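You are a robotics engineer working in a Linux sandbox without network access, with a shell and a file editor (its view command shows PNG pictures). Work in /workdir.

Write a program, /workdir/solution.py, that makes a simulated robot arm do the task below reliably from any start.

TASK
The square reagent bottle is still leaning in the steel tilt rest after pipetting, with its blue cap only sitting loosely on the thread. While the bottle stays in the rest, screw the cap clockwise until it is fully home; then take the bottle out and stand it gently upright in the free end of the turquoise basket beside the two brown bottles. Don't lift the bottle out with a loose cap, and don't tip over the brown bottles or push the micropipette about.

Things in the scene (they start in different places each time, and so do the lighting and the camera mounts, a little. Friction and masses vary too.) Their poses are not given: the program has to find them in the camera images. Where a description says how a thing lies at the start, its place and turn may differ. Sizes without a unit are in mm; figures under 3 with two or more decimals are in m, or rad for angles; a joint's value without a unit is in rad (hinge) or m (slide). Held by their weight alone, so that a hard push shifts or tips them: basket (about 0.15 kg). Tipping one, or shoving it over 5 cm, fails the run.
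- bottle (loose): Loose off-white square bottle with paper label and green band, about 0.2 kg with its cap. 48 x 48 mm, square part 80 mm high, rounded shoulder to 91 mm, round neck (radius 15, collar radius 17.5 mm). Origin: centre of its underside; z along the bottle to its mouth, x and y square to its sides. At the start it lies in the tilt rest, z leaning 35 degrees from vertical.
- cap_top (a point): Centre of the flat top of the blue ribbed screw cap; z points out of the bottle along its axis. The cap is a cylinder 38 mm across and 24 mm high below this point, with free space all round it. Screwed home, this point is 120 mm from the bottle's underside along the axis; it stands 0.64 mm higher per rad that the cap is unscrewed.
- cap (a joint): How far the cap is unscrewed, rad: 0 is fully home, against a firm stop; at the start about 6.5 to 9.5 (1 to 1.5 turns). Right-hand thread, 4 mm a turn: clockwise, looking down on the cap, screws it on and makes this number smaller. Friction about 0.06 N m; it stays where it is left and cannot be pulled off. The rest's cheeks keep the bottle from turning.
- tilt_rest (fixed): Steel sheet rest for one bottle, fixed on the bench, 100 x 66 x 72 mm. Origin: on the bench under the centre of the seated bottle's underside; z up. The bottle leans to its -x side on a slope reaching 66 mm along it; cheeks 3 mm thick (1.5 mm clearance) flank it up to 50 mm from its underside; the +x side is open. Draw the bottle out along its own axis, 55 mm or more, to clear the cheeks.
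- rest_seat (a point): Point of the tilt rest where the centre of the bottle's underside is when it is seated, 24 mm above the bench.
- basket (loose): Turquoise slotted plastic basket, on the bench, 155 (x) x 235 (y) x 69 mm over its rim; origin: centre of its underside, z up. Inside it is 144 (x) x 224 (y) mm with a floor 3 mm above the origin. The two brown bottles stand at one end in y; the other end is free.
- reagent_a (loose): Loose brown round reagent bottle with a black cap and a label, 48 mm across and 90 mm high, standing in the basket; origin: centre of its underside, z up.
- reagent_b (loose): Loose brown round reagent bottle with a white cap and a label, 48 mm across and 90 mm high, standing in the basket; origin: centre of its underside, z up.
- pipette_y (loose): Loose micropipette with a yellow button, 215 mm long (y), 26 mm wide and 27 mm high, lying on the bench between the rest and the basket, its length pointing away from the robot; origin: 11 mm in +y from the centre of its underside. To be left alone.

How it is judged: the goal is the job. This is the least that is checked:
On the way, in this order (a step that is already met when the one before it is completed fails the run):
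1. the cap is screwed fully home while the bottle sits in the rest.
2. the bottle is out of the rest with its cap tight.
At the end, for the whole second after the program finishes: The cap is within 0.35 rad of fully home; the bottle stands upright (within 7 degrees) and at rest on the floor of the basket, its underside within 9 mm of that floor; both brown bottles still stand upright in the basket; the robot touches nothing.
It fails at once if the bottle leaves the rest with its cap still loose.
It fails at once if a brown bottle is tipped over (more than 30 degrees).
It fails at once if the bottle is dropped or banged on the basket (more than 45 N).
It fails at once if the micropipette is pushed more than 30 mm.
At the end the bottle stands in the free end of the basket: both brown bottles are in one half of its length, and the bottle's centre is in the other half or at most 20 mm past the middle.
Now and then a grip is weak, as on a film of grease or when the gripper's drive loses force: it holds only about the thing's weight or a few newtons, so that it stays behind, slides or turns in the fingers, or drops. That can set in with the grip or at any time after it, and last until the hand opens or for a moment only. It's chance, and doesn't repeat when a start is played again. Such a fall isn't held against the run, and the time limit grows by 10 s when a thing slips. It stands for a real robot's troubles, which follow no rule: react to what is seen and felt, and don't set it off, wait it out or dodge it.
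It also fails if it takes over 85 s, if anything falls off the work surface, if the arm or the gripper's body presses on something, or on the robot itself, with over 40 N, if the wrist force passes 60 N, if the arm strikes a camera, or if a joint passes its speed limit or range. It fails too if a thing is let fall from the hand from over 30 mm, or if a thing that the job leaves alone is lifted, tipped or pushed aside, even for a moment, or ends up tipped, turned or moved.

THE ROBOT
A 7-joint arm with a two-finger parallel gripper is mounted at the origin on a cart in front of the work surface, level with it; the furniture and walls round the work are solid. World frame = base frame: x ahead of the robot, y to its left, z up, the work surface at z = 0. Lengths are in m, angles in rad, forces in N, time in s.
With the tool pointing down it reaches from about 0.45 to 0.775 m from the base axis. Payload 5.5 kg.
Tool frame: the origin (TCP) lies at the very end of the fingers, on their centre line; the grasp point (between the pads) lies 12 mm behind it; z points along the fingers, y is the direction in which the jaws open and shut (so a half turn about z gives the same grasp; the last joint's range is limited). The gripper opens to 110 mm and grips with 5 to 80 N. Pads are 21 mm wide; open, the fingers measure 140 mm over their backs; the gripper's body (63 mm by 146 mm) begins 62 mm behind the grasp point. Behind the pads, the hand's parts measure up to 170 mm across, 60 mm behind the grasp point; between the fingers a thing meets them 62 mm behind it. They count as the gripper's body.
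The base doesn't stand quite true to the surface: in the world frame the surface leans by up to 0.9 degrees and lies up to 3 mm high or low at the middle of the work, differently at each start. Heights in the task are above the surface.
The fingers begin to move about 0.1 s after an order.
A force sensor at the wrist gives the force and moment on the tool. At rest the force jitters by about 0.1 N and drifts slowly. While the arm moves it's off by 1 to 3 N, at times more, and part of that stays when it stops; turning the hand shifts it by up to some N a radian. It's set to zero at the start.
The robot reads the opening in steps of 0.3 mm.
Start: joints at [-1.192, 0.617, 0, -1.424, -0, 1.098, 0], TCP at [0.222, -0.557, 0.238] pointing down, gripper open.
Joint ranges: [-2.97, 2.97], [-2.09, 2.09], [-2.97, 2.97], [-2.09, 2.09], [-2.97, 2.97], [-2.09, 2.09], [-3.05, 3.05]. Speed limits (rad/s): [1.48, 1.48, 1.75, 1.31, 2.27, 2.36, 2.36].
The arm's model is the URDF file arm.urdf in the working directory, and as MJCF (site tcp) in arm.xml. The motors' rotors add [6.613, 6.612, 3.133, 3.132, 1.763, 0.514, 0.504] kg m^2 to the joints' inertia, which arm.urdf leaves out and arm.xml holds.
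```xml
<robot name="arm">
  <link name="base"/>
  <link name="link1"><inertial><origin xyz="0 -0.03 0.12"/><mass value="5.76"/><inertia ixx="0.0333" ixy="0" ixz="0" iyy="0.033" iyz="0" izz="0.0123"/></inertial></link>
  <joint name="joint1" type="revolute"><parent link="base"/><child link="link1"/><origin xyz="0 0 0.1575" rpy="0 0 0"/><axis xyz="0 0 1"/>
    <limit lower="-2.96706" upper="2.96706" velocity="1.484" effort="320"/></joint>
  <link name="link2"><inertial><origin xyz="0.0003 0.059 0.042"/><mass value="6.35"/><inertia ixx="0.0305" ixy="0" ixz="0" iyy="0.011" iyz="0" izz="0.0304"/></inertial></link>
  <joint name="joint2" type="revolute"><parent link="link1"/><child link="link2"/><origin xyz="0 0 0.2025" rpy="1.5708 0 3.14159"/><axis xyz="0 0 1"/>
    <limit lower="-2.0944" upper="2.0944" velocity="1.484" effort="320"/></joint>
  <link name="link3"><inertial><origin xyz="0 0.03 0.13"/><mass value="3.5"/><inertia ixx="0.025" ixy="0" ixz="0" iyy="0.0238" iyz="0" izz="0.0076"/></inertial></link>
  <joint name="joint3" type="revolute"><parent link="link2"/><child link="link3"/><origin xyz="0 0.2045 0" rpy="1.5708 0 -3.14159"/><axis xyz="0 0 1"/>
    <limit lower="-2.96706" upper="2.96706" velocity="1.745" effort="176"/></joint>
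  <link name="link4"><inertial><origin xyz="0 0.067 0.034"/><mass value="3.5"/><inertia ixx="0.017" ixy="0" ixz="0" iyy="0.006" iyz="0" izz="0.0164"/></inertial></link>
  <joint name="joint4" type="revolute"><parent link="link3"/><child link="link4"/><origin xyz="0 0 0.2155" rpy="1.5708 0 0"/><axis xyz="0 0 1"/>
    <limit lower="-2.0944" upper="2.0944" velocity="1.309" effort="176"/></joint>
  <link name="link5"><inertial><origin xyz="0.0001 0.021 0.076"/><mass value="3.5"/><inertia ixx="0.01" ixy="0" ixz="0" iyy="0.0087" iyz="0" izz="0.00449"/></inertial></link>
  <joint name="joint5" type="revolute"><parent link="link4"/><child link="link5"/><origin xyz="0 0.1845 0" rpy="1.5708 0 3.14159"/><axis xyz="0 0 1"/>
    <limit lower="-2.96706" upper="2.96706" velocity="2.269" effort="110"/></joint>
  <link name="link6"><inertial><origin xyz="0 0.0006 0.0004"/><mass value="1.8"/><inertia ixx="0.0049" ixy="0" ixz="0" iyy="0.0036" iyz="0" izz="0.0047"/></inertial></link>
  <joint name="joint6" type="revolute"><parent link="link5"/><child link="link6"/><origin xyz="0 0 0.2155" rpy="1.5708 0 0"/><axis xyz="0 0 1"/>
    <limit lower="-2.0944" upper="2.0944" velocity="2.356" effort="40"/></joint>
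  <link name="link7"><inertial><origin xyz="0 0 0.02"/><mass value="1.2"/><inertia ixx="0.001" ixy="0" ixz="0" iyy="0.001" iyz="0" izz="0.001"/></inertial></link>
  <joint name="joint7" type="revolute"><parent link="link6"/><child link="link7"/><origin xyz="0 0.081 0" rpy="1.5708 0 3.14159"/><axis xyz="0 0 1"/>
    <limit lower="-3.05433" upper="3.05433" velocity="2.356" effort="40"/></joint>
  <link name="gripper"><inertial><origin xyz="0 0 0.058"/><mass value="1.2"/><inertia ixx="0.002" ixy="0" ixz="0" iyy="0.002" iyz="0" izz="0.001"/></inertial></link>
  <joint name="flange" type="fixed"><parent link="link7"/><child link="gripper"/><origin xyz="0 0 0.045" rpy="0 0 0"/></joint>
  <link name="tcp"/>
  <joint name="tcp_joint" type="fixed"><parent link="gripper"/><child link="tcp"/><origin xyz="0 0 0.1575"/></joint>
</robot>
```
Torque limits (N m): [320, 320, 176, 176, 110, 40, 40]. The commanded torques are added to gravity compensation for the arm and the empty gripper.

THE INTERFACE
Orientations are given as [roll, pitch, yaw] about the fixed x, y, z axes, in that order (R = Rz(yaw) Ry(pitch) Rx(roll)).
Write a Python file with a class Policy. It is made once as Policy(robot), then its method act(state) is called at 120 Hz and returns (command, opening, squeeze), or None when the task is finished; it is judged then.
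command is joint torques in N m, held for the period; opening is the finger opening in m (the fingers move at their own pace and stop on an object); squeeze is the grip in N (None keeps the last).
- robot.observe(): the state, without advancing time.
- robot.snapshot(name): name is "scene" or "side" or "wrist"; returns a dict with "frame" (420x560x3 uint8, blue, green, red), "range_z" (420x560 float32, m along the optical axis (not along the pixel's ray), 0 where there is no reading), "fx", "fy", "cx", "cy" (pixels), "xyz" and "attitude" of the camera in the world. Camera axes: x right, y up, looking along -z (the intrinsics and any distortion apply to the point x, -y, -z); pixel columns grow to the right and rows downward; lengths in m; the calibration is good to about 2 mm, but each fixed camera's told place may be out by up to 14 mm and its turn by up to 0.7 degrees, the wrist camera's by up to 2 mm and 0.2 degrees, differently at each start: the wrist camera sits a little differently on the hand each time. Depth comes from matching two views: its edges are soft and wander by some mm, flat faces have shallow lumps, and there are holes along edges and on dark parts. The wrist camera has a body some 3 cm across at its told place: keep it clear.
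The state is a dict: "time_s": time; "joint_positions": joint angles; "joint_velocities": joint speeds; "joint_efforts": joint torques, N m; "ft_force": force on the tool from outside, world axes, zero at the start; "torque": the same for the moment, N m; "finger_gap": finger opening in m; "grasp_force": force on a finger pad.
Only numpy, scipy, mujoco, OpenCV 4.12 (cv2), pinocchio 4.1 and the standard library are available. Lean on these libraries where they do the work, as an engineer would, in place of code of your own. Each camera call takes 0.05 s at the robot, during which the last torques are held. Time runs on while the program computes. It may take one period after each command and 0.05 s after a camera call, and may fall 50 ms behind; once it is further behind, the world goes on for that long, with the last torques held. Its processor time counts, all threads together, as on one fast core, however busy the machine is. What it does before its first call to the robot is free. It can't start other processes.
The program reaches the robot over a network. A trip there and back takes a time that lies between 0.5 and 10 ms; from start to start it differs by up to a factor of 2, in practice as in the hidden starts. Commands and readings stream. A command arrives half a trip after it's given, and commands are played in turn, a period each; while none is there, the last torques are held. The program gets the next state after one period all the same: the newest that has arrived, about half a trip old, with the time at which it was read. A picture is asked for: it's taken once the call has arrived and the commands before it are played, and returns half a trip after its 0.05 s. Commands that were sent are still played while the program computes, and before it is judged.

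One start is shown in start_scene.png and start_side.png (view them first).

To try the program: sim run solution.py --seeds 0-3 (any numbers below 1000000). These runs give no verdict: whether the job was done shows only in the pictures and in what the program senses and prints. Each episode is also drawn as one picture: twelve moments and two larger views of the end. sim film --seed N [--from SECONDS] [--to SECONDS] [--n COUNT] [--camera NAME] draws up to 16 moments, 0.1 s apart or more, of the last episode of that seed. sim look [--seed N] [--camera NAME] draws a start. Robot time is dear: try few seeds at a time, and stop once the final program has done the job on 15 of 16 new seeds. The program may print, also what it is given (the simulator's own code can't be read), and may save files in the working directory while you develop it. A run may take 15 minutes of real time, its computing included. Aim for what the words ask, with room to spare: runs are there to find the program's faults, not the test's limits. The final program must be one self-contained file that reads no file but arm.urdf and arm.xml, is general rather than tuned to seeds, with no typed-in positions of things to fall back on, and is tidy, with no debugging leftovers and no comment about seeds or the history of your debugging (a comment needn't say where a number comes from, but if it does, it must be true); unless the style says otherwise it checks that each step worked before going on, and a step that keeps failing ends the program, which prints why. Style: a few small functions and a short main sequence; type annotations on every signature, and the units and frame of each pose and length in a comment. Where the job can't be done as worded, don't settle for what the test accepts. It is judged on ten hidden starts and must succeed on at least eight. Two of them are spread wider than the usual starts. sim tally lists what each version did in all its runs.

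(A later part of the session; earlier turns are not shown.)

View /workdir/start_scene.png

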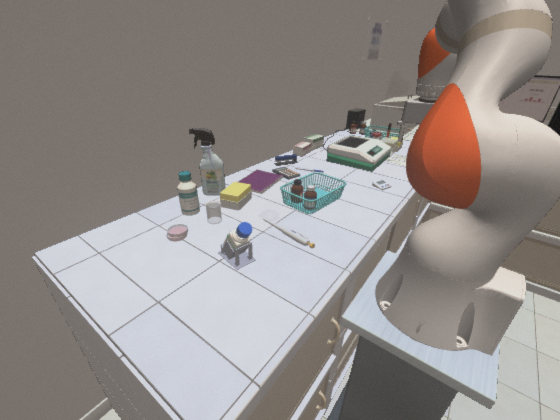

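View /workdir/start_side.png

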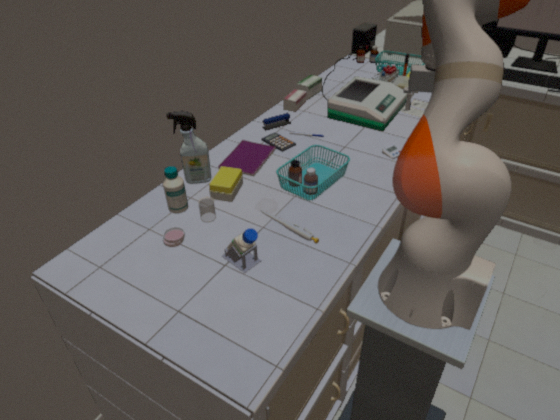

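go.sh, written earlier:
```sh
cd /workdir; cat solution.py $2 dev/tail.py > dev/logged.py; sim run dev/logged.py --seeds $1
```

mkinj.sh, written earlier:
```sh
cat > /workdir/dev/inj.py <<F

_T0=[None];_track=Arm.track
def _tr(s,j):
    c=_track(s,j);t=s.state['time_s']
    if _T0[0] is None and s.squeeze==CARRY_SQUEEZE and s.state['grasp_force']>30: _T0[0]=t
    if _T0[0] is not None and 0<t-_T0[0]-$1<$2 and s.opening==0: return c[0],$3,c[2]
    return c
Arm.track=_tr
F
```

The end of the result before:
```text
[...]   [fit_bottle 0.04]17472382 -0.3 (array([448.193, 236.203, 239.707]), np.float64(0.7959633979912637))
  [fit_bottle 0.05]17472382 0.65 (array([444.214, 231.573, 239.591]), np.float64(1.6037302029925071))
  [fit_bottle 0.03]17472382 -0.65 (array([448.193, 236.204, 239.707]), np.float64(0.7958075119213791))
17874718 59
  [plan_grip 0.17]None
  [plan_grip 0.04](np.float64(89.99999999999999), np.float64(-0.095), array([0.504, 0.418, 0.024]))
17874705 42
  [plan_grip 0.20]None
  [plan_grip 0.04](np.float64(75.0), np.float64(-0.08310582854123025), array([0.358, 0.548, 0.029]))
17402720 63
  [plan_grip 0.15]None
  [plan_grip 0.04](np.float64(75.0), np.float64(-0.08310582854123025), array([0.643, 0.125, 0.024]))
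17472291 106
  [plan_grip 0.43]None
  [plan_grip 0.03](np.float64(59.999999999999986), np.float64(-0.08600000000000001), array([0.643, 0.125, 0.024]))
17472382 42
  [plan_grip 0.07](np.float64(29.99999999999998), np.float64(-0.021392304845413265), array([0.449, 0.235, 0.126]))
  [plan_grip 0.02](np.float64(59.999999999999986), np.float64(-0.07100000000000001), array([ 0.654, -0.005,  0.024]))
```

```bash
cd /workdir; sh dev/mkinj.sh 2.1 0.45 0.0378; sh dev/go.sh 12 dev/inj.py | grep -v share.1 | cut -c1-140; sh dev/mkinj.sh 0.35 0.3 0.0385; sh dev/go.sh 13 dev/inj.py | grep -v share.1 | cut -c1-140
```

```bash
cd /workdir; cat solution.py; awk 'length>120' solution.py
```

```text
seed 12: ran (37.13 s, 0.42 s of it while the program computed)
  peaks (forces smoothed over 0.04 s; joint_speed as a share of its limit): {'wrist_N': 8.64, 'joint_speed': 0.76}
  printed:
    1.7 survey_basket -> [467.7 -94.2   5.4] tilt 0.0 yaw -98.9 | F [-0.2 -0.3 -0.1] gap 51.9
    4.3 fit_bottle -> [487.4 182.8 127.3] tilt 35.4 yaw -21.9 err [-0.4  0.8  0.5] | F [ 0.2  0.2 -0. ] gap 51.9
    4.3 plan_stroke -> [ 40.  80. -40.] | F [ 0.2  0.2 -0. ] gap 51.9
       20.5 share 0.391 F [ 1.  -1.8  1.3] gap 37.4 grip 45
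       22.5 share 0.104 F [ 2.3 -0.9  1.1] gap 37.4 grip 45
    24.2 screw_home -> [489.9 181.8 123.6] tilt 35.4 yaw -21.9 | F [ 0.1 -0.   0.2] gap 51.9
    24.2 plan_grip -> [ -2.1  -5.6 -21.4] tilt 150.0 yaw -110.0 | F [ 0.1 -0.   0.2] gap 51.9
    26.6 cap_in_hand -> [-0.008 -0.001 -0.023] | F [-0.5  0.2  0.3] gap 37.1
    27.6 cap_in_hand -> [-0.009 -0.001 -0.022] | F [ 0.7 -0.4 -1.5] gap 37.1
    29.1 lift -> True | F [ 0.2 -0.1 -2. ] gap 37.9
    30.5 fit_bottle -> [ 461.5 -138.7  239.9] tilt 1.6 yaw 178.5 err [-0. -0. -0.] | F [-0.1 -0.2 -2.4] gap 37.1
    30.5 carry -> [ 455.2 -140.8  104.1] tilt 150.0 yaw -158.9 | F [-0.1 -0.2 -2.4] gap 37.1
       33.0 share 0.910 F [-0.4  0.3  3.6] gap 37.1 grip 60
    33.0 set_down -> None | F [-0.4  0.3  3.6] gap 37.1
    35.6 fit_bottle -> [ 456.8 -138.6  126.1] tilt 1.0 yaw -62.4 err [-0.  0.  0.] | F [-0.2  0.   0.1] gap 51.9
    35.6 stands_in_free_end -> True | F [-0.2  0.   0.1] gap 51.9
    log 18375748
seed 12 drawn, picture: /workdir/pics/film_24_12.png
1 run
seed 13: ran (49.94 s, 0.58 s of it while the program computed)
  peaks (forces smoothed over 0.04 s; joint_speed as a share of its limit): {'wrist_N': 9.6, 'joint_speed': 0.75}
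  printed:
    1.6 survey_basket -> [ 534.1 -140.5    4.4] tilt 0.0 yaw -101.2 | F [ 0.5 -0.3  0. ] gap 51.9
    4.2 fit_bottle -> [522.  188.  129.9] tilt 34.2 yaw -26.8 err [-1.6  0.5  0.4] | F [ 1.1 -0.1  0. ] gap 51.9
    4.2 plan_stroke -> [ 40.  80. -50.] | F [ 1.1 -0.1  0. ] gap 51.9
       23.9 share 0.997 F [ 0.  -1.2  1.8] gap 37.4 grip 45
       27.4 share 0.090 F [ 2.5 -0.5  0.4] gap 37.4 grip 45
    29.0 screw_home -> [525.  186.5 125.1] tilt 34.2 yaw -26.8 | F [ 0.9 -0.   0.1] gap 51.9
    29.0 plan_grip -> [ -2.1  -5.6 -21.4] tilt 150.0 yaw -110.0 | F [ 0.9 -0.   0.1] gap 51.9
    31.4 cap_in_hand -> [-0.008 -0.001 -0.022] | F [-0.1  0.4 -0.7] gap 37.1
    32.4 cap_in_hand -> [-0.024 -0.001  0.008] | F [ 0.9 -0.  -0. ] gap 0.5
    32.4 lift -> False | F [ 0.9 -0.  -0. ] gap 0.5
    34.9 fit_bottle -> [524.7 186.2 125.2] tilt 34.4 yaw -27.6 err [-0. -0. -0.] | F [ 0.7 -0.4 -0.1] gap 51.9
    34.9 stands_in_free_end -> False | F [ 0.7 -0.4 -0.1] gap 51.9
    The bottle is not standing in the basket; fetching it again.
    36.1 survey_basket -> [ 535.2 -138.8    4.4] tilt 0.0 yaw -101.4 | F [ 0.8 -0.5 -0.1] gap 51.9
    36.1 plan_grip -> [ -3.   -5.2 -21.4] tilt 150.0 yaw -120.0 | F [ 0.8 -0.5 -0.1] gap 51.9
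    39.1 cap_in_hand -> [-0.008 -0.001 -0.022] | F [ 0.5  0.  -0.6] gap 37.1
    40.1 cap_in_hand -> [-0.009 -0.001 -0.022] | F [ 1.6 -0.4 -1.6] gap 37.1
    41.5 lift -> True | F [ 0.6 -0.1 -2.8] gap 37.1
    43.0 fit_bottle -> [ 526.2 -183.1  239.4] tilt 0.6 yaw 81.0 err [-0. -0. -0.] | F [ 0.9 -0.4 -2.5] gap 37.1
    43.0 carry -> [ 520.3 -182.8  103.7] tilt 150.0 yaw 178.6 | F [ 0.9 -0.4 -2.5] gap 37.1
    45.7 set_down -> None | F [1.6 0.1 2.1] gap 37.1
    48.3 fit_bottle -> [ 526.4 -182.2  124. ] tilt 0.2 yaw 179.9 err [0. 0. 0.] | F [ 0.8 -0.4 -0. ] gap 51.9
    48.3 stands_in_free_end -> True | F [ 0.8 -0.4 -0. ] gap 51.9
    log 18439356
seed 13 drawn, picture: /workdir/pics/film_25_13.png
1 run
```

```text
"""Screw the leaning bottle's cap home, then stand the bottle in the free end of the basket.

The cap leans towards the robot, too close for a grip along its axis. The hand therefore holds it
at a slant and swings on a cone round that axis, stroke after stroke, until it feels the stop.

Units are m, rad, N and s. A pose is a 4x4 matrix in the world frame unless a comment says otherwise.
The bottle frame has its origin at the centre of the cap's top and z out of the bottle.
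"""
from collections.abc import Callable, Generator, Sequence
from dataclasses import dataclass
from itertools import product
from typing import Any

import cv2
import numpy as np
import pinocchio as pin
from numpy import ndarray as Array
from scipy import ndimage
from scipy.interpolate import CubicSpline
from scipy.optimize import least_squares
from scipy.spatial.transform import Rotation

type Command = tuple[Array, float, float]  # joint torques (N m), opening (m), squeeze (N)
type Steps[T] = Generator[Command, None, T]  # yields a command each period, then returns a T

# The arm.
PERIOD = 1 / 120  # s
ROTOR_INERTIA = np.array([6.613, 6.612, 3.133, 3.132, 1.763, 0.514, 0.504])  # kg m^2
JOINT_DAMPING = np.array([3.9, 3.5, 1.85, 1.85, 0.93, 0.44, 0.4])  # N m s/rad
STIFFNESS, DAMPING = 225.0, 26.0  # feedback per unit of inertia, 1/s^2 and 1/s
SPEED_SHARE = 0.75  # of the joints' speed limits
JOINT_LOW = np.array([-2.9, -2.0, -2.9, -2.04, -2.9, 0.3, -2.95])  # rad; joint 6 is never straight
JOINT_HIGH = np.array([2.9, 2.0, 2.9, -0.35, 2.9, 1.9, 2.95])  # rad
SHOULDER = np.array([0.0, 0.0, 0.36])  # m, world
UPPER_ARM, FOREARM, WRIST_TO_TCP = 0.42, 0.40, 0.2835  # m
REACH = 0.85  # m from the base axis; nothing further out is looked for
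UP = np.array([0.0, 0.0, 1.0])

# The hand.
SENSOR_TO_TCP = 0.2025  # m along the tool's z
HAND_MOMENT = 1.47  # N m that the sensor reads when the empty hand is level
CAMERA_AT = np.array([-0.077, -0.024, -0.137])  # m, tool frame
SIGHT_LINE = np.array([0.16, 0.0, 0.987])  # tool frame; in the picture, clear of the fingers
GRASP_TO_TCP = 0.012  # m along the tool's z
EMPTY = 0.02  # m; a narrower gap means that nothing is held
FINGER = np.array([0.011, 0.008, 0.037])  # half sizes, m, tool frame
HAND_BOXES = np.array([  # centre and half sizes of the gripper's body, the wrist and the camera; m, tool frame
    [[0, 0, -0.115], [0.034, 0.087, 0.045]], [[0, 0, -0.26], [0.07, 0.07, 0.1]], [CAMERA_AT, [0.025, 0.03, 0.025]]])

# The things.
CAP_RADIUS, CAP_HEIGHT, BOTTLE_HALF_WIDTH, BOTTLE_HEIGHT = 0.019, 0.024, 0.024, 0.120  # m
THREAD_LEAD, MOST_UNSCREWED = 0.00064, 9.5  # m/rad, rad
REST_TILT = np.radians(35)  # rad from the vertical
RIM_HALF_SIZE = np.array([[0.1175], [0.0775]])  # m, along and across the basket
BLUE = (100, 70, 25), (128, 255, 255)  # OpenCV HSV ranges, with room for glare
TURQUOISE = (76, 55, 30), (98, 255, 255)
BROWN = (0, 60, 12), (22, 255, 135)

# The job.
CAP_DEPTH = 0.011  # m from the cap's top down to where it is gripped
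STANDOFF = 0.05  # m back along the tool's z before a grip
TRIAL_DRAW, DRAW = 0.035, 0.075  # m along the bottle's axis: still between the rest's cheeks, and clear of them
FREE_HEIGHT = 0.18  # m, world z of the TCP above which the empty hand moves freely
CARRY_HEIGHT = 0.24  # m, world z of the cap's top; the bottle then clears the brown ones
SPOT_FROM_MIDDLE = 0.045  # m along the basket, towards its free end
TURN_SQUEEZE, CARRY_SQUEEZE = 45.0, 60.0  # N
STOP_MOMENT = 0.75  # N m about the cap's axis that only the thread's stop gives
PLAY = 0.6  # rad that the hand may turn a tight cap, as the bottle has play in the rest
BUMP_FORCE = 20.0  # N; any move stops at this
TRIES = 4


class StepFailed(Exception):
    """A step of the job cannot be done; the message says why."""


@dataclass
class Hold:
    """A part of the bottle to grip, and the angles that the hand may take to it (see grip_pose)."""
    width: float  # m between the shut fingers
    opening: float  # m between the open fingers
    depths: Sequence[float]  # m from the cap's top to the grasp point
    slants: Sequence[int]  # degrees; positive ones turn the bottle's side towards the wrist camera
    turns: Sequence[int]  # degrees


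BY_CAP = Hold(2 * CAP_RADIUS, 0.052, (CAP_DEPTH,), (30, 45, 60, 75, 90, -45, -60, -75, -90), range(0, 360, 10))
BY_BODY = Hold(2 * BOTTLE_HALF_WIDTH, 0.066, (0.08, 0.065, 0.095), (60, 75, 90, 105, -60, -75, -90, -105), (0, 180))


@dataclass
class View:
    points: Array  # (n, 3) m, world
    hsv: Array  # (n, 3)
    area: Array  # (n,) m^2 that each pixel covers
    smooth: Array  # (n,) whether the pixel is away from depth edges
    axes: Array  # (3, 3) the camera's axes in the world

    def coloured(self, colour: tuple[tuple[int, ...], ...]) -> Array:
        return cv2.inRange(self.hsv[None], *colour)[0] > 0


@dataclass
class Bottle:
    pose: Array  # bottle frame
    around: Array  # (n, 3) m, world: the surfaces seen round it


@dataclass
class Basket:
    pose: Array  # origin in the middle of its floor, x towards its free end, z up
    around: Array  # (n, 3) m, world: the surfaces seen in and round it


# ---------------------------------------------------------------- geometry

def pose_of(position: Any = (0, 0, 0), zyz: Any = (0, 0, 0)) -> Array:
    """Poses from positions (m) and ZYZ Euler angles (rad); either may be a stack."""
    rotation = Rotation.from_euler("ZYZ", zyz).as_matrix()
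    pose = np.tile(np.eye(4), np.broadcast_shapes(rotation.shape[:-2], np.shape(position)[:-1]) + (1, 1))
    pose[..., :3, :3], pose[..., :3, 3] = rotation, position
    return pose


def local(pose: Array, points: Array) -> Array:
    """World points (m) in the frame of a pose."""
    return (points - pose[:3, 3]) @ pose[:3, :3]


def box_distance(excess: Array, rounding: float = 0.0) -> Array:
    """Signed distance (m) to a rounded box, given |coordinates| - half sizes along the first axis."""
    excess = excess + rounding
    return np.sqrt((np.maximum(excess, 0) ** 2).sum(0)) + np.minimum(excess.max(0), 0) - rounding


def joints_for(poses: Array) -> Array:
    """Joint angles (n, 7) for tool poses (n, 4, 4), with the elbow up and joint 3 at zero."""
    x, y, z = (poses[:, :3, 3] - WRIST_TO_TCP * poses[:, :3, 2] - SHOULDER).T
    cosine = (x**2 + y**2 + z**2 - UPPER_ARM**2 - FOREARM**2) / (2 * UPPER_ARM * FOREARM)
    elbow, swing = np.arccos(np.clip(cosine, -1, 1)), np.arctan2(y, x)
    lean = np.arctan2(np.hypot(x, y), z) - np.arctan2(FOREARM * np.sin(elbow), UPPER_ARM + FOREARM * np.cos(elbow))
    forearm = Rotation.from_euler("ZY", np.c_[swing, lean + elbow])
    wrist = (forearm.inv() * Rotation.from_matrix(poses[:, :3, :3])).as_euler("ZYZ")
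    return np.c_[swing, lean, np.zeros(len(poses)), -elbow, wrist]


def reachable(poses: Array) -> bool:
    """Whether the tool can pass through these poses in turn."""
    joints = joints_for(poses)
    return bool(np.all((JOINT_LOW < joints) & (joints < JOINT_HIGH)) and np.all(abs(np.diff(joints, axis=0)) < 1.5))


def hand_is_clear(pose: Array, opening: float, points: Array, margin: float = 0.004) -> bool:
    """Whether the hand at a tool pose, open by `opening` (m), keeps `margin` (m) from the world points (m)."""
    near = np.ascontiguousarray(local(pose, points).T)
    fingers = [[(0, side * (opening / 2 + FINGER[1]), -FINGER[2]), FINGER] for side in (1, -1)]
    return not any((abs(near - centre[:, None]) < half[:, None] + margin).all(0).any()
                   for centre, half in np.vstack([fingers, HAND_BOXES]))


def grip_pose(slant: float, turn: float, depth: float = CAP_DEPTH) -> Array:
    """Tool pose in the bottle frame: `slant` (rad) off its axis, `turn` (rad) about it, `depth` (m) down it."""
    return pose_of(-depth * UP, (turn, np.pi + slant, 0)) @ pose_of(GRASP_TO_TCP * UP)


def backed_off(pose: Array) -> Array:
    return pose @ pose_of((0, 0, -STANDOFF))


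def at_height(pose: Array, height: float) -> Array:
    """The pose raised or lowered to a world z (m)."""
    return pose_of(UP * (height - pose[2, 3])) @ pose


# ---------------------------------------------------------------- the robot

def never() -> bool:
    return False


class Arm:
    """Computed-torque control along joint paths, the gripper, and the senses."""

    def __init__(self, robot: Any) -> None:
        self.model = pin.buildModelFromUrdf("arm.urdf")
        self.model.armature[:] = ROTOR_INERTIA
        self.model.gravity.linear[:] = 0  # the robot compensates gravity itself
        self.data, self.tcp = self.model.createData(), self.model.getFrameId("tcp")
        self.robot, self.state = robot, robot.observe()
        self.joints, self.speeds = np.array(self.state["joint_positions"]), np.zeros(7)  # commanded
        self.opening, self.squeeze = BY_CAP.opening, TURN_SQUEEZE
        self.force, self.moment = np.zeros(3), np.zeros(3)  # smoothed; N and N m about the TCP, world axes
        self.camera_error = np.zeros(3)  # m, wrist camera's axes: its true place minus its told place

    def pose(self, joints: Array | None = None) -> Array:
        """Tool pose at the given joint angles, or else the commanded one."""
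        pin.framesForwardKinematics(self.model, self.data, self.joints if joints is None else joints)
        return self.data.oMf[self.tcp].homogeneous

    def sense(self, state: dict[str, Any]) -> None:
        self.state = state
        force, along = state["ft_force"], self.pose()[:3, 2]
        moment = state["torque"] + np.cross(along, HAND_MOMENT * UP - SENSOR_TO_TCP * force)
        self.force = self.force + 0.2 * (force - self.force)
        self.moment = self.moment + 0.2 * (moment - self.moment)

    def moment_about(self, pose: Array) -> float:
        """Moment on the hand (N m) about the z axis of a pose."""
        return float(pose[:3, 2] @ (self.moment + np.cross(self.pose()[:3, 3] - pose[:3, 3], self.force)))

    def is_empty(self) -> bool:
        return self.state["finger_gap"] < EMPTY

    def look(self, camera: str = "wrist") -> View:
        """What a camera sees on the bench within reach, without the hand's own fingers."""
        shot = self.robot.snapshot(camera)
        depth, axes = shot["range_z"], Rotation.from_euler("xyz", shot["attitude"]).as_matrix()
        smooth = cv2.morphologyEx(depth, cv2.MORPH_GRADIENT, np.ones((3, 3))) < 0.025 * depth + 0.002
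        row, column = np.indices(depth.shape)
        rays = np.dstack([(column - shot["cx"]) / shot["fx"], (shot["cy"] - row) / shot["fy"], -np.ones(depth.shape)])
        points = (rays * depth[..., None] + self.camera_error * (camera == "wrist")) @ axes.T + shot["xyz"]
        x, y, z = np.moveaxis(local(self.pose(), points), -1, 0)  # m, tool frame
        hand = (z < -0.05) | ((z < 0.004) & (abs(x) < 0.016) & (abs(y) > self.state["finger_gap"] / 2 - 0.004))
        hand = cv2.dilate(np.uint8(hand & (depth > 0) & (depth < 0.2)), np.ones((11, 11)))
        keep = (depth > 0) & (hand == 0) & (points[..., 2] > -0.04) & (points[..., 2] < 0.33)
        hsv = cv2.cvtColor(shot["frame"], cv2.COLOR_BGR2HSV)
        return View(points[keep], hsv[keep], (depth[keep] / shot["fx"]) ** 2, smooth[keep], axes)

    def track(self, joints: Array) -> Command:
        """The command that brings the arm to `joints` in this period."""
        speeds = (joints - self.joints) / PERIOD
        angles, rates = self.state["joint_positions"], self.state["joint_velocities"]
        wanted = (speeds - self.speeds) / PERIOD + STIFFNESS * (joints - angles) + DAMPING * (speeds - rates)
        self.joints, self.speeds = joints, speeds
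        torques = pin.rnea(self.model, self.data, angles, speeds, wanted) + JOINT_DAMPING * speeds
        return torques, self.opening, self.squeeze

    def wait(self, seconds: float) -> Steps[None]:
        for _ in range(round(seconds / PERIOD)):
            yield self.track(self.joints)

    def follow(self, path: Array, seconds: float, until: Callable[[], bool] = never) -> Steps[float]:
        """Run along evenly spaced joint angles in `seconds` or more; returns the share of the path done.

        Brakes early once `until` holds or the hand bumps into something.
        """
        spline = CubicSpline(np.linspace(0, 1, len(path)), path)
        times = np.linspace(0, 1, 50)
        peak = abs(spline(times**2 * (3 - 2 * times), 1)) * (6 * times * (1 - times))[:, None]
        seconds = max(seconds, (peak / self.model.velocityLimit).max() / SPEED_SHARE)
        time, pace, share, limit = 0.0, 1.0, 0.0, BUMP_FORCE + np.linalg.norm(self.force)
        while time < 1 and pace > 0:
            if pace < 1 or until() or np.linalg.norm(self.force) > limit:
                pace -= PERIOD / 0.15
            time = min(1.0, time + max(pace, 0) * PERIOD / seconds)
            share = time**2 * (3 - 2 * time)
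            yield self.track(spline(share))
        yield from self.wait(0.08)
        return share

    def slide(self, pose: Array, speed: float, until: Callable[[], bool] = never) -> Steps[bool]:
        """Move the tool straight to a pose at about `speed` (m/s); returns whether it got there."""
        start, shares = pin.SE3(self.pose()), np.linspace(0, 1, 12)
        poses = np.array([pin.SE3.Interpolate(start, pin.SE3(pose), share).homogeneous for share in shares])
        length = np.linalg.norm(pose[:3, 3] - start.translation)
        return length < 1e-4 or (yield from self.follow(joints_for(poses), 0.2 + length / speed, until)) == 1

    def travel(self, pose: Array, seconds: float = 0.7, until: Callable[[], bool] = never) -> Steps[bool]:
        """Swing the tool to a pose, arching the shoulder so that it does not dip; returns whether it got there."""
        shares = np.linspace(0, 1, 15)
        path = np.linspace(self.joints, joints_for(pose[None])[0], len(shares))
        x, y, z = np.array([self.pose(joints)[:3, 3] for joints in path]).T
        dip, arch = (np.linspace(z[0], z[-1], len(z)) - z) / np.hypot(x, y), shares * (1 - shares)
        path[:, 1] -= arch * max(0, (dip[1:-1] / arch[1:-1]).max())
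        return (yield from self.follow(path, seconds, until)) == 1

    def coast(self) -> Steps[None]:
        """Settle, then leave the empty arm to gravity compensation, so that it stays put while the program computes."""
        yield from self.wait(0.15)
        yield np.zeros(7), self.opening, self.squeeze

    def wait_for(self, condition: Callable[[], bool], seconds: float) -> Steps[bool]:
        for _ in range(round(seconds / PERIOD)):
            if not condition():
                yield self.track(self.joints)
        return condition()

    def open(self, opening: float) -> Steps[None]:
        self.opening = opening
        if not (yield from self.wait_for(lambda: abs(self.state["finger_gap"] - opening) < 0.003, 2.0)):
            raise StepFailed("the fingers do not open")

    def close(self, hold: Hold, squeeze: float) -> Steps[bool]:
        """Shut the fingers; returns whether they press firmly on something of the hold's width."""
< truncated lines 295-422 >
...aw = np.arctan2(target[1], target[0]) + share * turn
        pose = pose_of(target, (yaw, np.pi + tilt, 0)) @ pose_of(-CAMERA_AT - (distance + further) * SIGHT_LINE)
        if pose[2, 3] > FREE_HEIGHT and reachable(pose[None]):
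            if not (yield from arm.travel(pose)):
                raise StepFailed("the hand bumped into something on its way to a view")
            yield from arm.coast()
            return arm.look()
    raise StepFailed(f"the wrist camera cannot be aimed at {target.round(2)}")


def search(arm: Arm, colour: tuple[tuple[int, ...], ...], least_area: float, name: str) -> Steps[Array]:
    """Rough world position (m) of a coloured patch of `least_area` (m^2): fixed cameras first, then a sweep."""
    for source in ("side", "scene", 0.0, 0.6, -0.6):
        if isinstance(source, str):
            view = arm.look(source)
        else:
            view = yield from look_at(arm, 0.55 * np.array([np.cos(source), np.sin(source), 0]), 0.5)
        patch = largest_patch(view, view.coloured(colour))
        yield from arm.wait(0.05)
        if view.area[patch].sum() > least_area:
            return np.median(view.points[patch], axis=0)
    raise StepFailed(f"no camera shows the {name}")


def survey_basket(arm: Arm) -> Steps[Basket]:
    target = yield from search(arm, TURQUOISE, 50e-4, "basket")
    for turn in (0.0, 0.7, -0.7):
        view = yield from look_at(arm, target, 0.44, turn)
        if (pose := fit_basket(view)) is not None:
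            return Basket(pose, surfaces([view]))
    raise StepFailed("the basket and its brown bottles cannot be made out")


def survey_bottle(arm: Arm, turns: Sequence[float], near: Array | None = None) -> Steps[Bottle]:
    """Measure the bottle from these hand turns (rad), looking first at `near` (world, m) if it is given."""
    for attempt in range(TRIES):
        if near is None or attempt:
            near = yield from search(arm, BLUE, 4e-4, "blue cap")
        views = []
        for turn in turns:
            views.append((yield from look_at(arm, near - 0.02 * UP, 0.27, turn + 0.7 * (attempt // 2) * (-1) ** attempt)))
        if fit := fit_bottle(views):
            arm.camera_error = arm.camera_error + fit[1]
            return Bottle(fit[0], surfaces(views))
    raise StepFailed("the bottle's pose cannot be made out")


# ---------------------------------------------------------------- planning

def obstacles(bottle: Bottle, basket: Basket) -> Array:
    """The world points (m) that were seen, other than the bottle's own."""
    points = np.vstack([bottle.around, basket.around])
    x, y, z = local(bottle.pose, points).T
    radius = np.where(z > -CAP_HEIGHT - 0.005, CAP_RADIUS + 0.005, 1.5 * BOTTLE_HALF_WIDTH)
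    own = (np.hypot(x, y) < radius) & (z < 0.006) & (z > -BOTTLE_HEIGHT - 0.012)
    return points[~own & (np.hypot(*points[:, :2].T) < REACH + 0.1)]


def plan_stroke(top: Array, points: Array) -> tuple[float, Array]:
    """A slant (rad) and a long clockwise run of turns (rad) for the hand to swing through, round a bottle pose."""
    turns, strokes = np.radians(np.arange(80, -81, -5)), []
    for slant in np.radians([40, 50, 60, 70]):
        poses = [top @ grip_pose(slant, turn) for turn in turns]
        runs, count = ndimage.label([reachable(np.array([backed_off(pose), pose]))
                                     and hand_is_clear(pose, BY_CAP.opening, points) for pose in poses])
        strokes += [(slant, turns[runs == run + 1]) for run in range(count) if (runs == run + 1).sum() > 10]
    if not strokes:
        raise StepFailed("the arm has no room to turn the cap")
    return max(strokes, key=lambda stroke: np.ptp(stroke[1]) - 1.5 * stroke[0])


def standing_poses(basket: Basket) -> Array:
    """Bottle poses upright in the basket's free end, at every yaw."""
    return basket.pose @ pose_of((SPOT_FROM_MIDDLE, 0, BOTTLE_HEIGHT), np.outer(np.arange(36), (np.pi / 18, 0, 0)))


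def lying_poses(points: Array) -> Array:
    """Bottle poses lying on stretches of bench that the world points (m) show to be bare, with room by the cap."""
    poses = []
    for bearing, radius in product(np.arange(-0.9, 0.91, 0.1), (0.47, 0.53, 0.59, 0.65)):
        middle = radius * np.array([np.cos(bearing), np.sin(bearing)])
        heights = points[np.linalg.norm(points[:, :2] - middle, axis=1) < 0.08, 2]
        if len(heights) > 600 and heights.max() < np.median(heights) + 0.008:
            centre = (*middle, np.median(heights) + BOTTLE_HALF_WIDTH)
            poses += [pose_of(centre, (bearing + turn, -np.pi / 2, 0)) @ pose_of(UP * BOTTLE_HEIGHT / 2)
                      for turn in (-2.3, -1.6, 1.6, 2.3)]
    roomy = [pose for pose in poses if hand_is_clear(pose @ grip_pose(np.pi / 4, 0), BY_CAP.opening + 0.02, points)]
    return np.reshape(roomy, (-1, 4, 4))


def plan_place(grip: Array, goals: Array, hold: Hold, points: Array, joints: Array) -> Array | None:
    """The handiest of the bottle poses `goals` that a grip (tool pose in the bottle frame) can deliver."""
    for goal in sorted(goals, key=lambda goal: np.linalg.norm(joints_for((goal @ grip)[None]) - joints)):
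        if (reachable(np.array([at_height(goal, CARRY_HEIGHT), goal]) @ grip)
                and hand_is_clear(goal @ grip, hold.opening, points)):
            return goal
    return None


def lifting_poses(top: Array) -> Array:
    """Bottle poses: as it is, drawn a little, drawn clear (along its axis, unless it lies low), and carried."""
    drawn = pose_of(np.outer((0, TRIAL_DRAW, DRAW), top[:3, 2] if top[2, 2] > 0.7 else UP)) @ top
    return np.array([*drawn, at_height(drawn[-1], CARRY_HEIGHT)])


def plan_grip(top: Array, goals: Array, hold: Hold, points: Array, joints: Array) -> Array | None:
    """A grip (tool pose in the bottle frame) that can take the bottle from the pose `top` to one of `goals`."""
    choices = np.array(list(product(np.radians(hold.slants), np.radians(hold.turns), hold.depths)))
    grips, lifting = np.array([grip_pose(*choice) for choice in choices]), lifting_poses(top)
    slants, moves = choices[:, 0], np.linalg.norm(joints_for(top @ grips) - joints, axis=1)
    effort = abs(slants) + 0.3 * (slants < 0) + 0.15 * moves
    for margin, grip in product((0.004, 0.001), grips[np.argsort(effort)]):
        poses = np.array([backed_off(top @ grip), *lifting @ grip])
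        if (poses[0, 2, 2] < -0.5 and reachable(poses)
                and all(hand_is_clear(pose, hold.opening, points, margin) for pose in poses[:-1])
                and plan_place(grip, goals, hold, points, joints) is not None):
            return grip
    return None


# ---------------------------------------------------------------- the job

def reach_in(arm: Arm, pose: Array, hold: Hold) -> Steps[bool]:
    """Bring the open hand from above to a tool pose round the bottle; returns whether it got there unhindered."""
    ready = backed_off(pose)
    above = at_height(ready, max(ready[2, 3], FREE_HEIGHT))
    yield from arm.open(hold.opening)
    if not (yield from arm.travel(above if reachable(above[None]) else ready)):
        return False
    return (yield from arm.slide(ready, 0.15)) and (yield from arm.slide(pose, 0.08))


def back_out(arm: Arm, hold: Hold) -> Steps[None]:
    """Open the hand and take it back and up, clear of everything on the bench."""
    yield from arm.open(hold.opening)
    ready = backed_off(arm.pose())
    for pose in (ready, at_height(ready, max(ready[2, 3], FREE_HEIGHT))):
        if reachable(pose[None]):
            yield from arm.slide(pose, 0.12)
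    yield from arm.coast()


def swing(arm: Arm, top: Array, slant: float, turns: Array, lead: float) -> Array:
    """Joint path from where the arm is, through `turns` (rad) about the cap, rising by `lead` (m/rad)."""
    path = joints_for(np.array([top @ pose_of(UP * lead * (turn - turns[0])) @ grip_pose(slant, turn)
                                for turn in turns]))
    return path + np.linspace(1, 0, len(path))[:, None] * (arm.joints - path[0])


def screw_home(arm: Arm, bottle: Bottle, basket: Basket) -> Steps[Bottle]:
    """Turn the cap until it stops, and again with a fresh grip to see that it stops at once."""
    if abs(np.arccos(bottle.pose[2, 2]) - REST_TILT) > 0.1:
        raise StepFailed("the bottle does not lean as it would in its rest")
    slant, turns = plan_stroke(bottle.pose, obstacles(bottle, basket))
    if not (yield from reach_in(arm, bottle.pose @ grip_pose(slant, turns[0]), BY_CAP)):
        raise StepFailed("the hand bumped into something on its way to the cap")
    top, arc, turned, stopped = bottle.pose, np.ptp(turns), 0.0, False
    while turned < 2.5 * MOST_UNSCREWED:
        if not (yield from arm.close(BY_CAP, TURN_SQUEEZE)):
            raise StepFailed("the fingers get no grip on the cap")
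        zero = arm.moment_about(top)
        angle = arc * (yield from arm.follow(swing(arm, top, slant, turns, THREAD_LEAD), arc * (1.6 if stopped else 0.9),
                                             lambda: arm.moment_about(top) - zero > STOP_MOMENT))
        resisted = arm.moment_about(top) - zero > 0.7 * STOP_MOMENT
        if stopped and resisted and angle < PLAY:
            yield from back_out(arm, BY_CAP)
            return Bottle(top, bottle.around)
        yield from arm.open(BY_CAP.opening)
        stopped, turned = resisted, turned + max(angle, PLAY)
        top = bottle.pose @ pose_of(-UP * THREAD_LEAD * min(turned, MOST_UNSCREWED))
        back = swing(arm, top, slant, np.linspace(turns[0] - angle, turns[0], 15), 0)
        if (yield from arm.follow(back, 0.4 + 0.35 * angle)) < 1:
            raise StepFailed("the open hand bumped into something between strokes")
    raise StepFailed("the cap keeps turning without coming to its stop")


def cap_in_hand(arm: Arm) -> Array:
    """The middle of what the wrist camera sees of the cap (m, tool frame); zeros if it sees none."""
    points = bottle_points(arm.look())
    return local(arm.pose(), points[0].mean(0)) if points else np.zeros(3)


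def lift(arm: Arm, top: Array, grip: Array, hold: Hold) -> Steps[bool]:
    """Take the bottle up from the pose `top`, or put it back if it slips or snags; returns whether it is up."""
    on, trial, drawn, carried = lifting_poses(top) @ grip
    if not ((yield from reach_in(arm, on, hold)) and (yield from arm.close(hold, CARRY_SQUEEZE))):
        return False
    before = cap_in_hand(arm)
    if ((yield from arm.slide(trial, 0.06)) and np.linalg.norm(cap_in_hand(arm) - before) < 0.004
            and (yield from arm.slide(drawn, 0.08, arm.is_empty))):
        yield from arm.slide(carried, 0.15, arm.is_empty)
        return not arm.is_empty()
    if not arm.is_empty():
        yield from arm.slide(on, 0.04)
    return False


def carry(arm: Arm, grip: Array, goals: Array, hold: Hold, points: Array) -> Steps[Array | None]:
    """Bring the bottle above a goal, allowing for how it is seen to sit in the fingers.

    Returns the tool pose that sets it down, or None if the bottle was lost.
    """
    for _ in range(TRIES):
        if (goal := plan_place(grip, goals, hold, points, arm.joints)) is None:
            raise StepFailed("the bottle has moved in the fingers so that it cannot be set down")
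        arrived = yield from arm.travel(at_height(goal, CARRY_HEIGHT) @ grip, 1.2, arm.is_empty)
        yield from arm.wait(0.15)
        if arm.is_empty():
            return None
        views = [arm.look()]
        if not (fit := fit_bottle(views) or fit_bottle(views, arm.pose() @ np.linalg.inv(grip))):
            continue
        top, grip = fit[0], np.linalg.inv(fit[0]) @ arm.pose()
        if arrived and top[:3, 2] @ goal[:3, 2] > np.cos(0.05) and np.linalg.norm((top - goal)[:2, 3]) < 0.008:
            return at_height(top, goal[2, 3]) @ grip
    raise StepFailed("the bottle is not seen to hang as it should above its goal")


def set_down(arm: Arm, down: Array) -> Steps[None]:
    """Lower the bottle towards the tool pose `down` until it is carried from below, or is no longer held."""
    zero = arm.force[2]
    yield from arm.slide(pose_of(0.025 * UP) @ down, 0.12, lambda: arm.is_empty() or arm.force[2] - zero > 10)
    for depth in (0.002, 0.004, 0.007, 0.010):  # m below `down`
        if arm.is_empty():
            return
        yield from arm.slide(pose_of(-depth * UP) @ down, 0.02, lambda: arm.is_empty() or arm.force[2] - zero > 6)
        if arm.force[2] - zero > 3:
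            return
    if (arm.pose() - down)[2, 3] > 0:
        raise StepFailed("the bottle cannot be lowered")


def transfer(arm: Arm, bottle: Bottle, basket: Basket) -> Steps[Array]:
    """One try at standing the bottle in the basket, or, if its cap is hemmed in, at laying it on bare bench.

    Returns roughly where the bottle was left (world, m).
    """
    points, hold, goals = obstacles(bottle, basket), BY_CAP, standing_poses(basket)
    if (grip := plan_grip(bottle.pose, goals, hold, points, arm.joints)) is None:
        hold, goals = BY_BODY, lying_poses(points)
        if (grip := plan_grip(bottle.pose, goals, hold, points, arm.joints)) is None:
            raise StepFailed("there is no clear grip on the bottle where it lies")
    if (yield from lift(arm, bottle.pose, grip, hold)):
        if (down := (yield from carry(arm, grip, goals, hold, points))) is not None:
            yield from set_down(arm, down)
    x, y, z = arm.pose()[:3, 3]
    yield from back_out(arm, hold)
    return np.array([x, y, min(z, 0.1)])


def stands_in_free_end(bottle: Bottle, basket: Basket) -> bool:
    x, y, z = local(basket.pose, bottle.pose[:3, 3])  # m, the cap's top in the basket's frame
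    return bottle.pose[2, 2] > np.cos(0.08) and 0 < x < 0.1 and abs(y) < 0.06 and abs(z - BOTTLE_HEIGHT) < 0.006


def job(arm: Arm) -> Steps[None]:
    basket = yield from survey_basket(arm)
    bottle = yield from survey_bottle(arm, (-0.9, 0.9))
    bottle = yield from screw_home(arm, bottle, basket)
    for _ in range(TRIES):
        last_held = yield from transfer(arm, bottle, basket)
        bottle = yield from survey_bottle(arm, (0.0,), last_held)
        if stands_in_free_end(bottle, basket):
            return
        print("The bottle is not standing in the basket; fetching it again.")
        basket = yield from survey_basket(arm)
    raise StepFailed("the bottle keeps getting away")


class Policy:
    def __init__(self, robot: Any) -> None:
        self.arm = Arm(robot)
        self.steps = job(self.arm)

    def act(self, state: dict[str, Any]) -> Command | None:
        self.arm.sense(state)
        try:
            return next(self.steps, None)
        except StepFailed as reason:
            print(f"Giving up: {reason}.")
            return None
            views.append((yield from look_at(arm, near - 0.02 * UP, 0.27, turn + 0.7 * (attempt // 2) * (-1) ** attempt)))
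        angle = arc * (yield from arm.follow(swing(arm, top, slant, turns, THREAD_LEAD), arc * (1.6 if stopped else 0.9),
```

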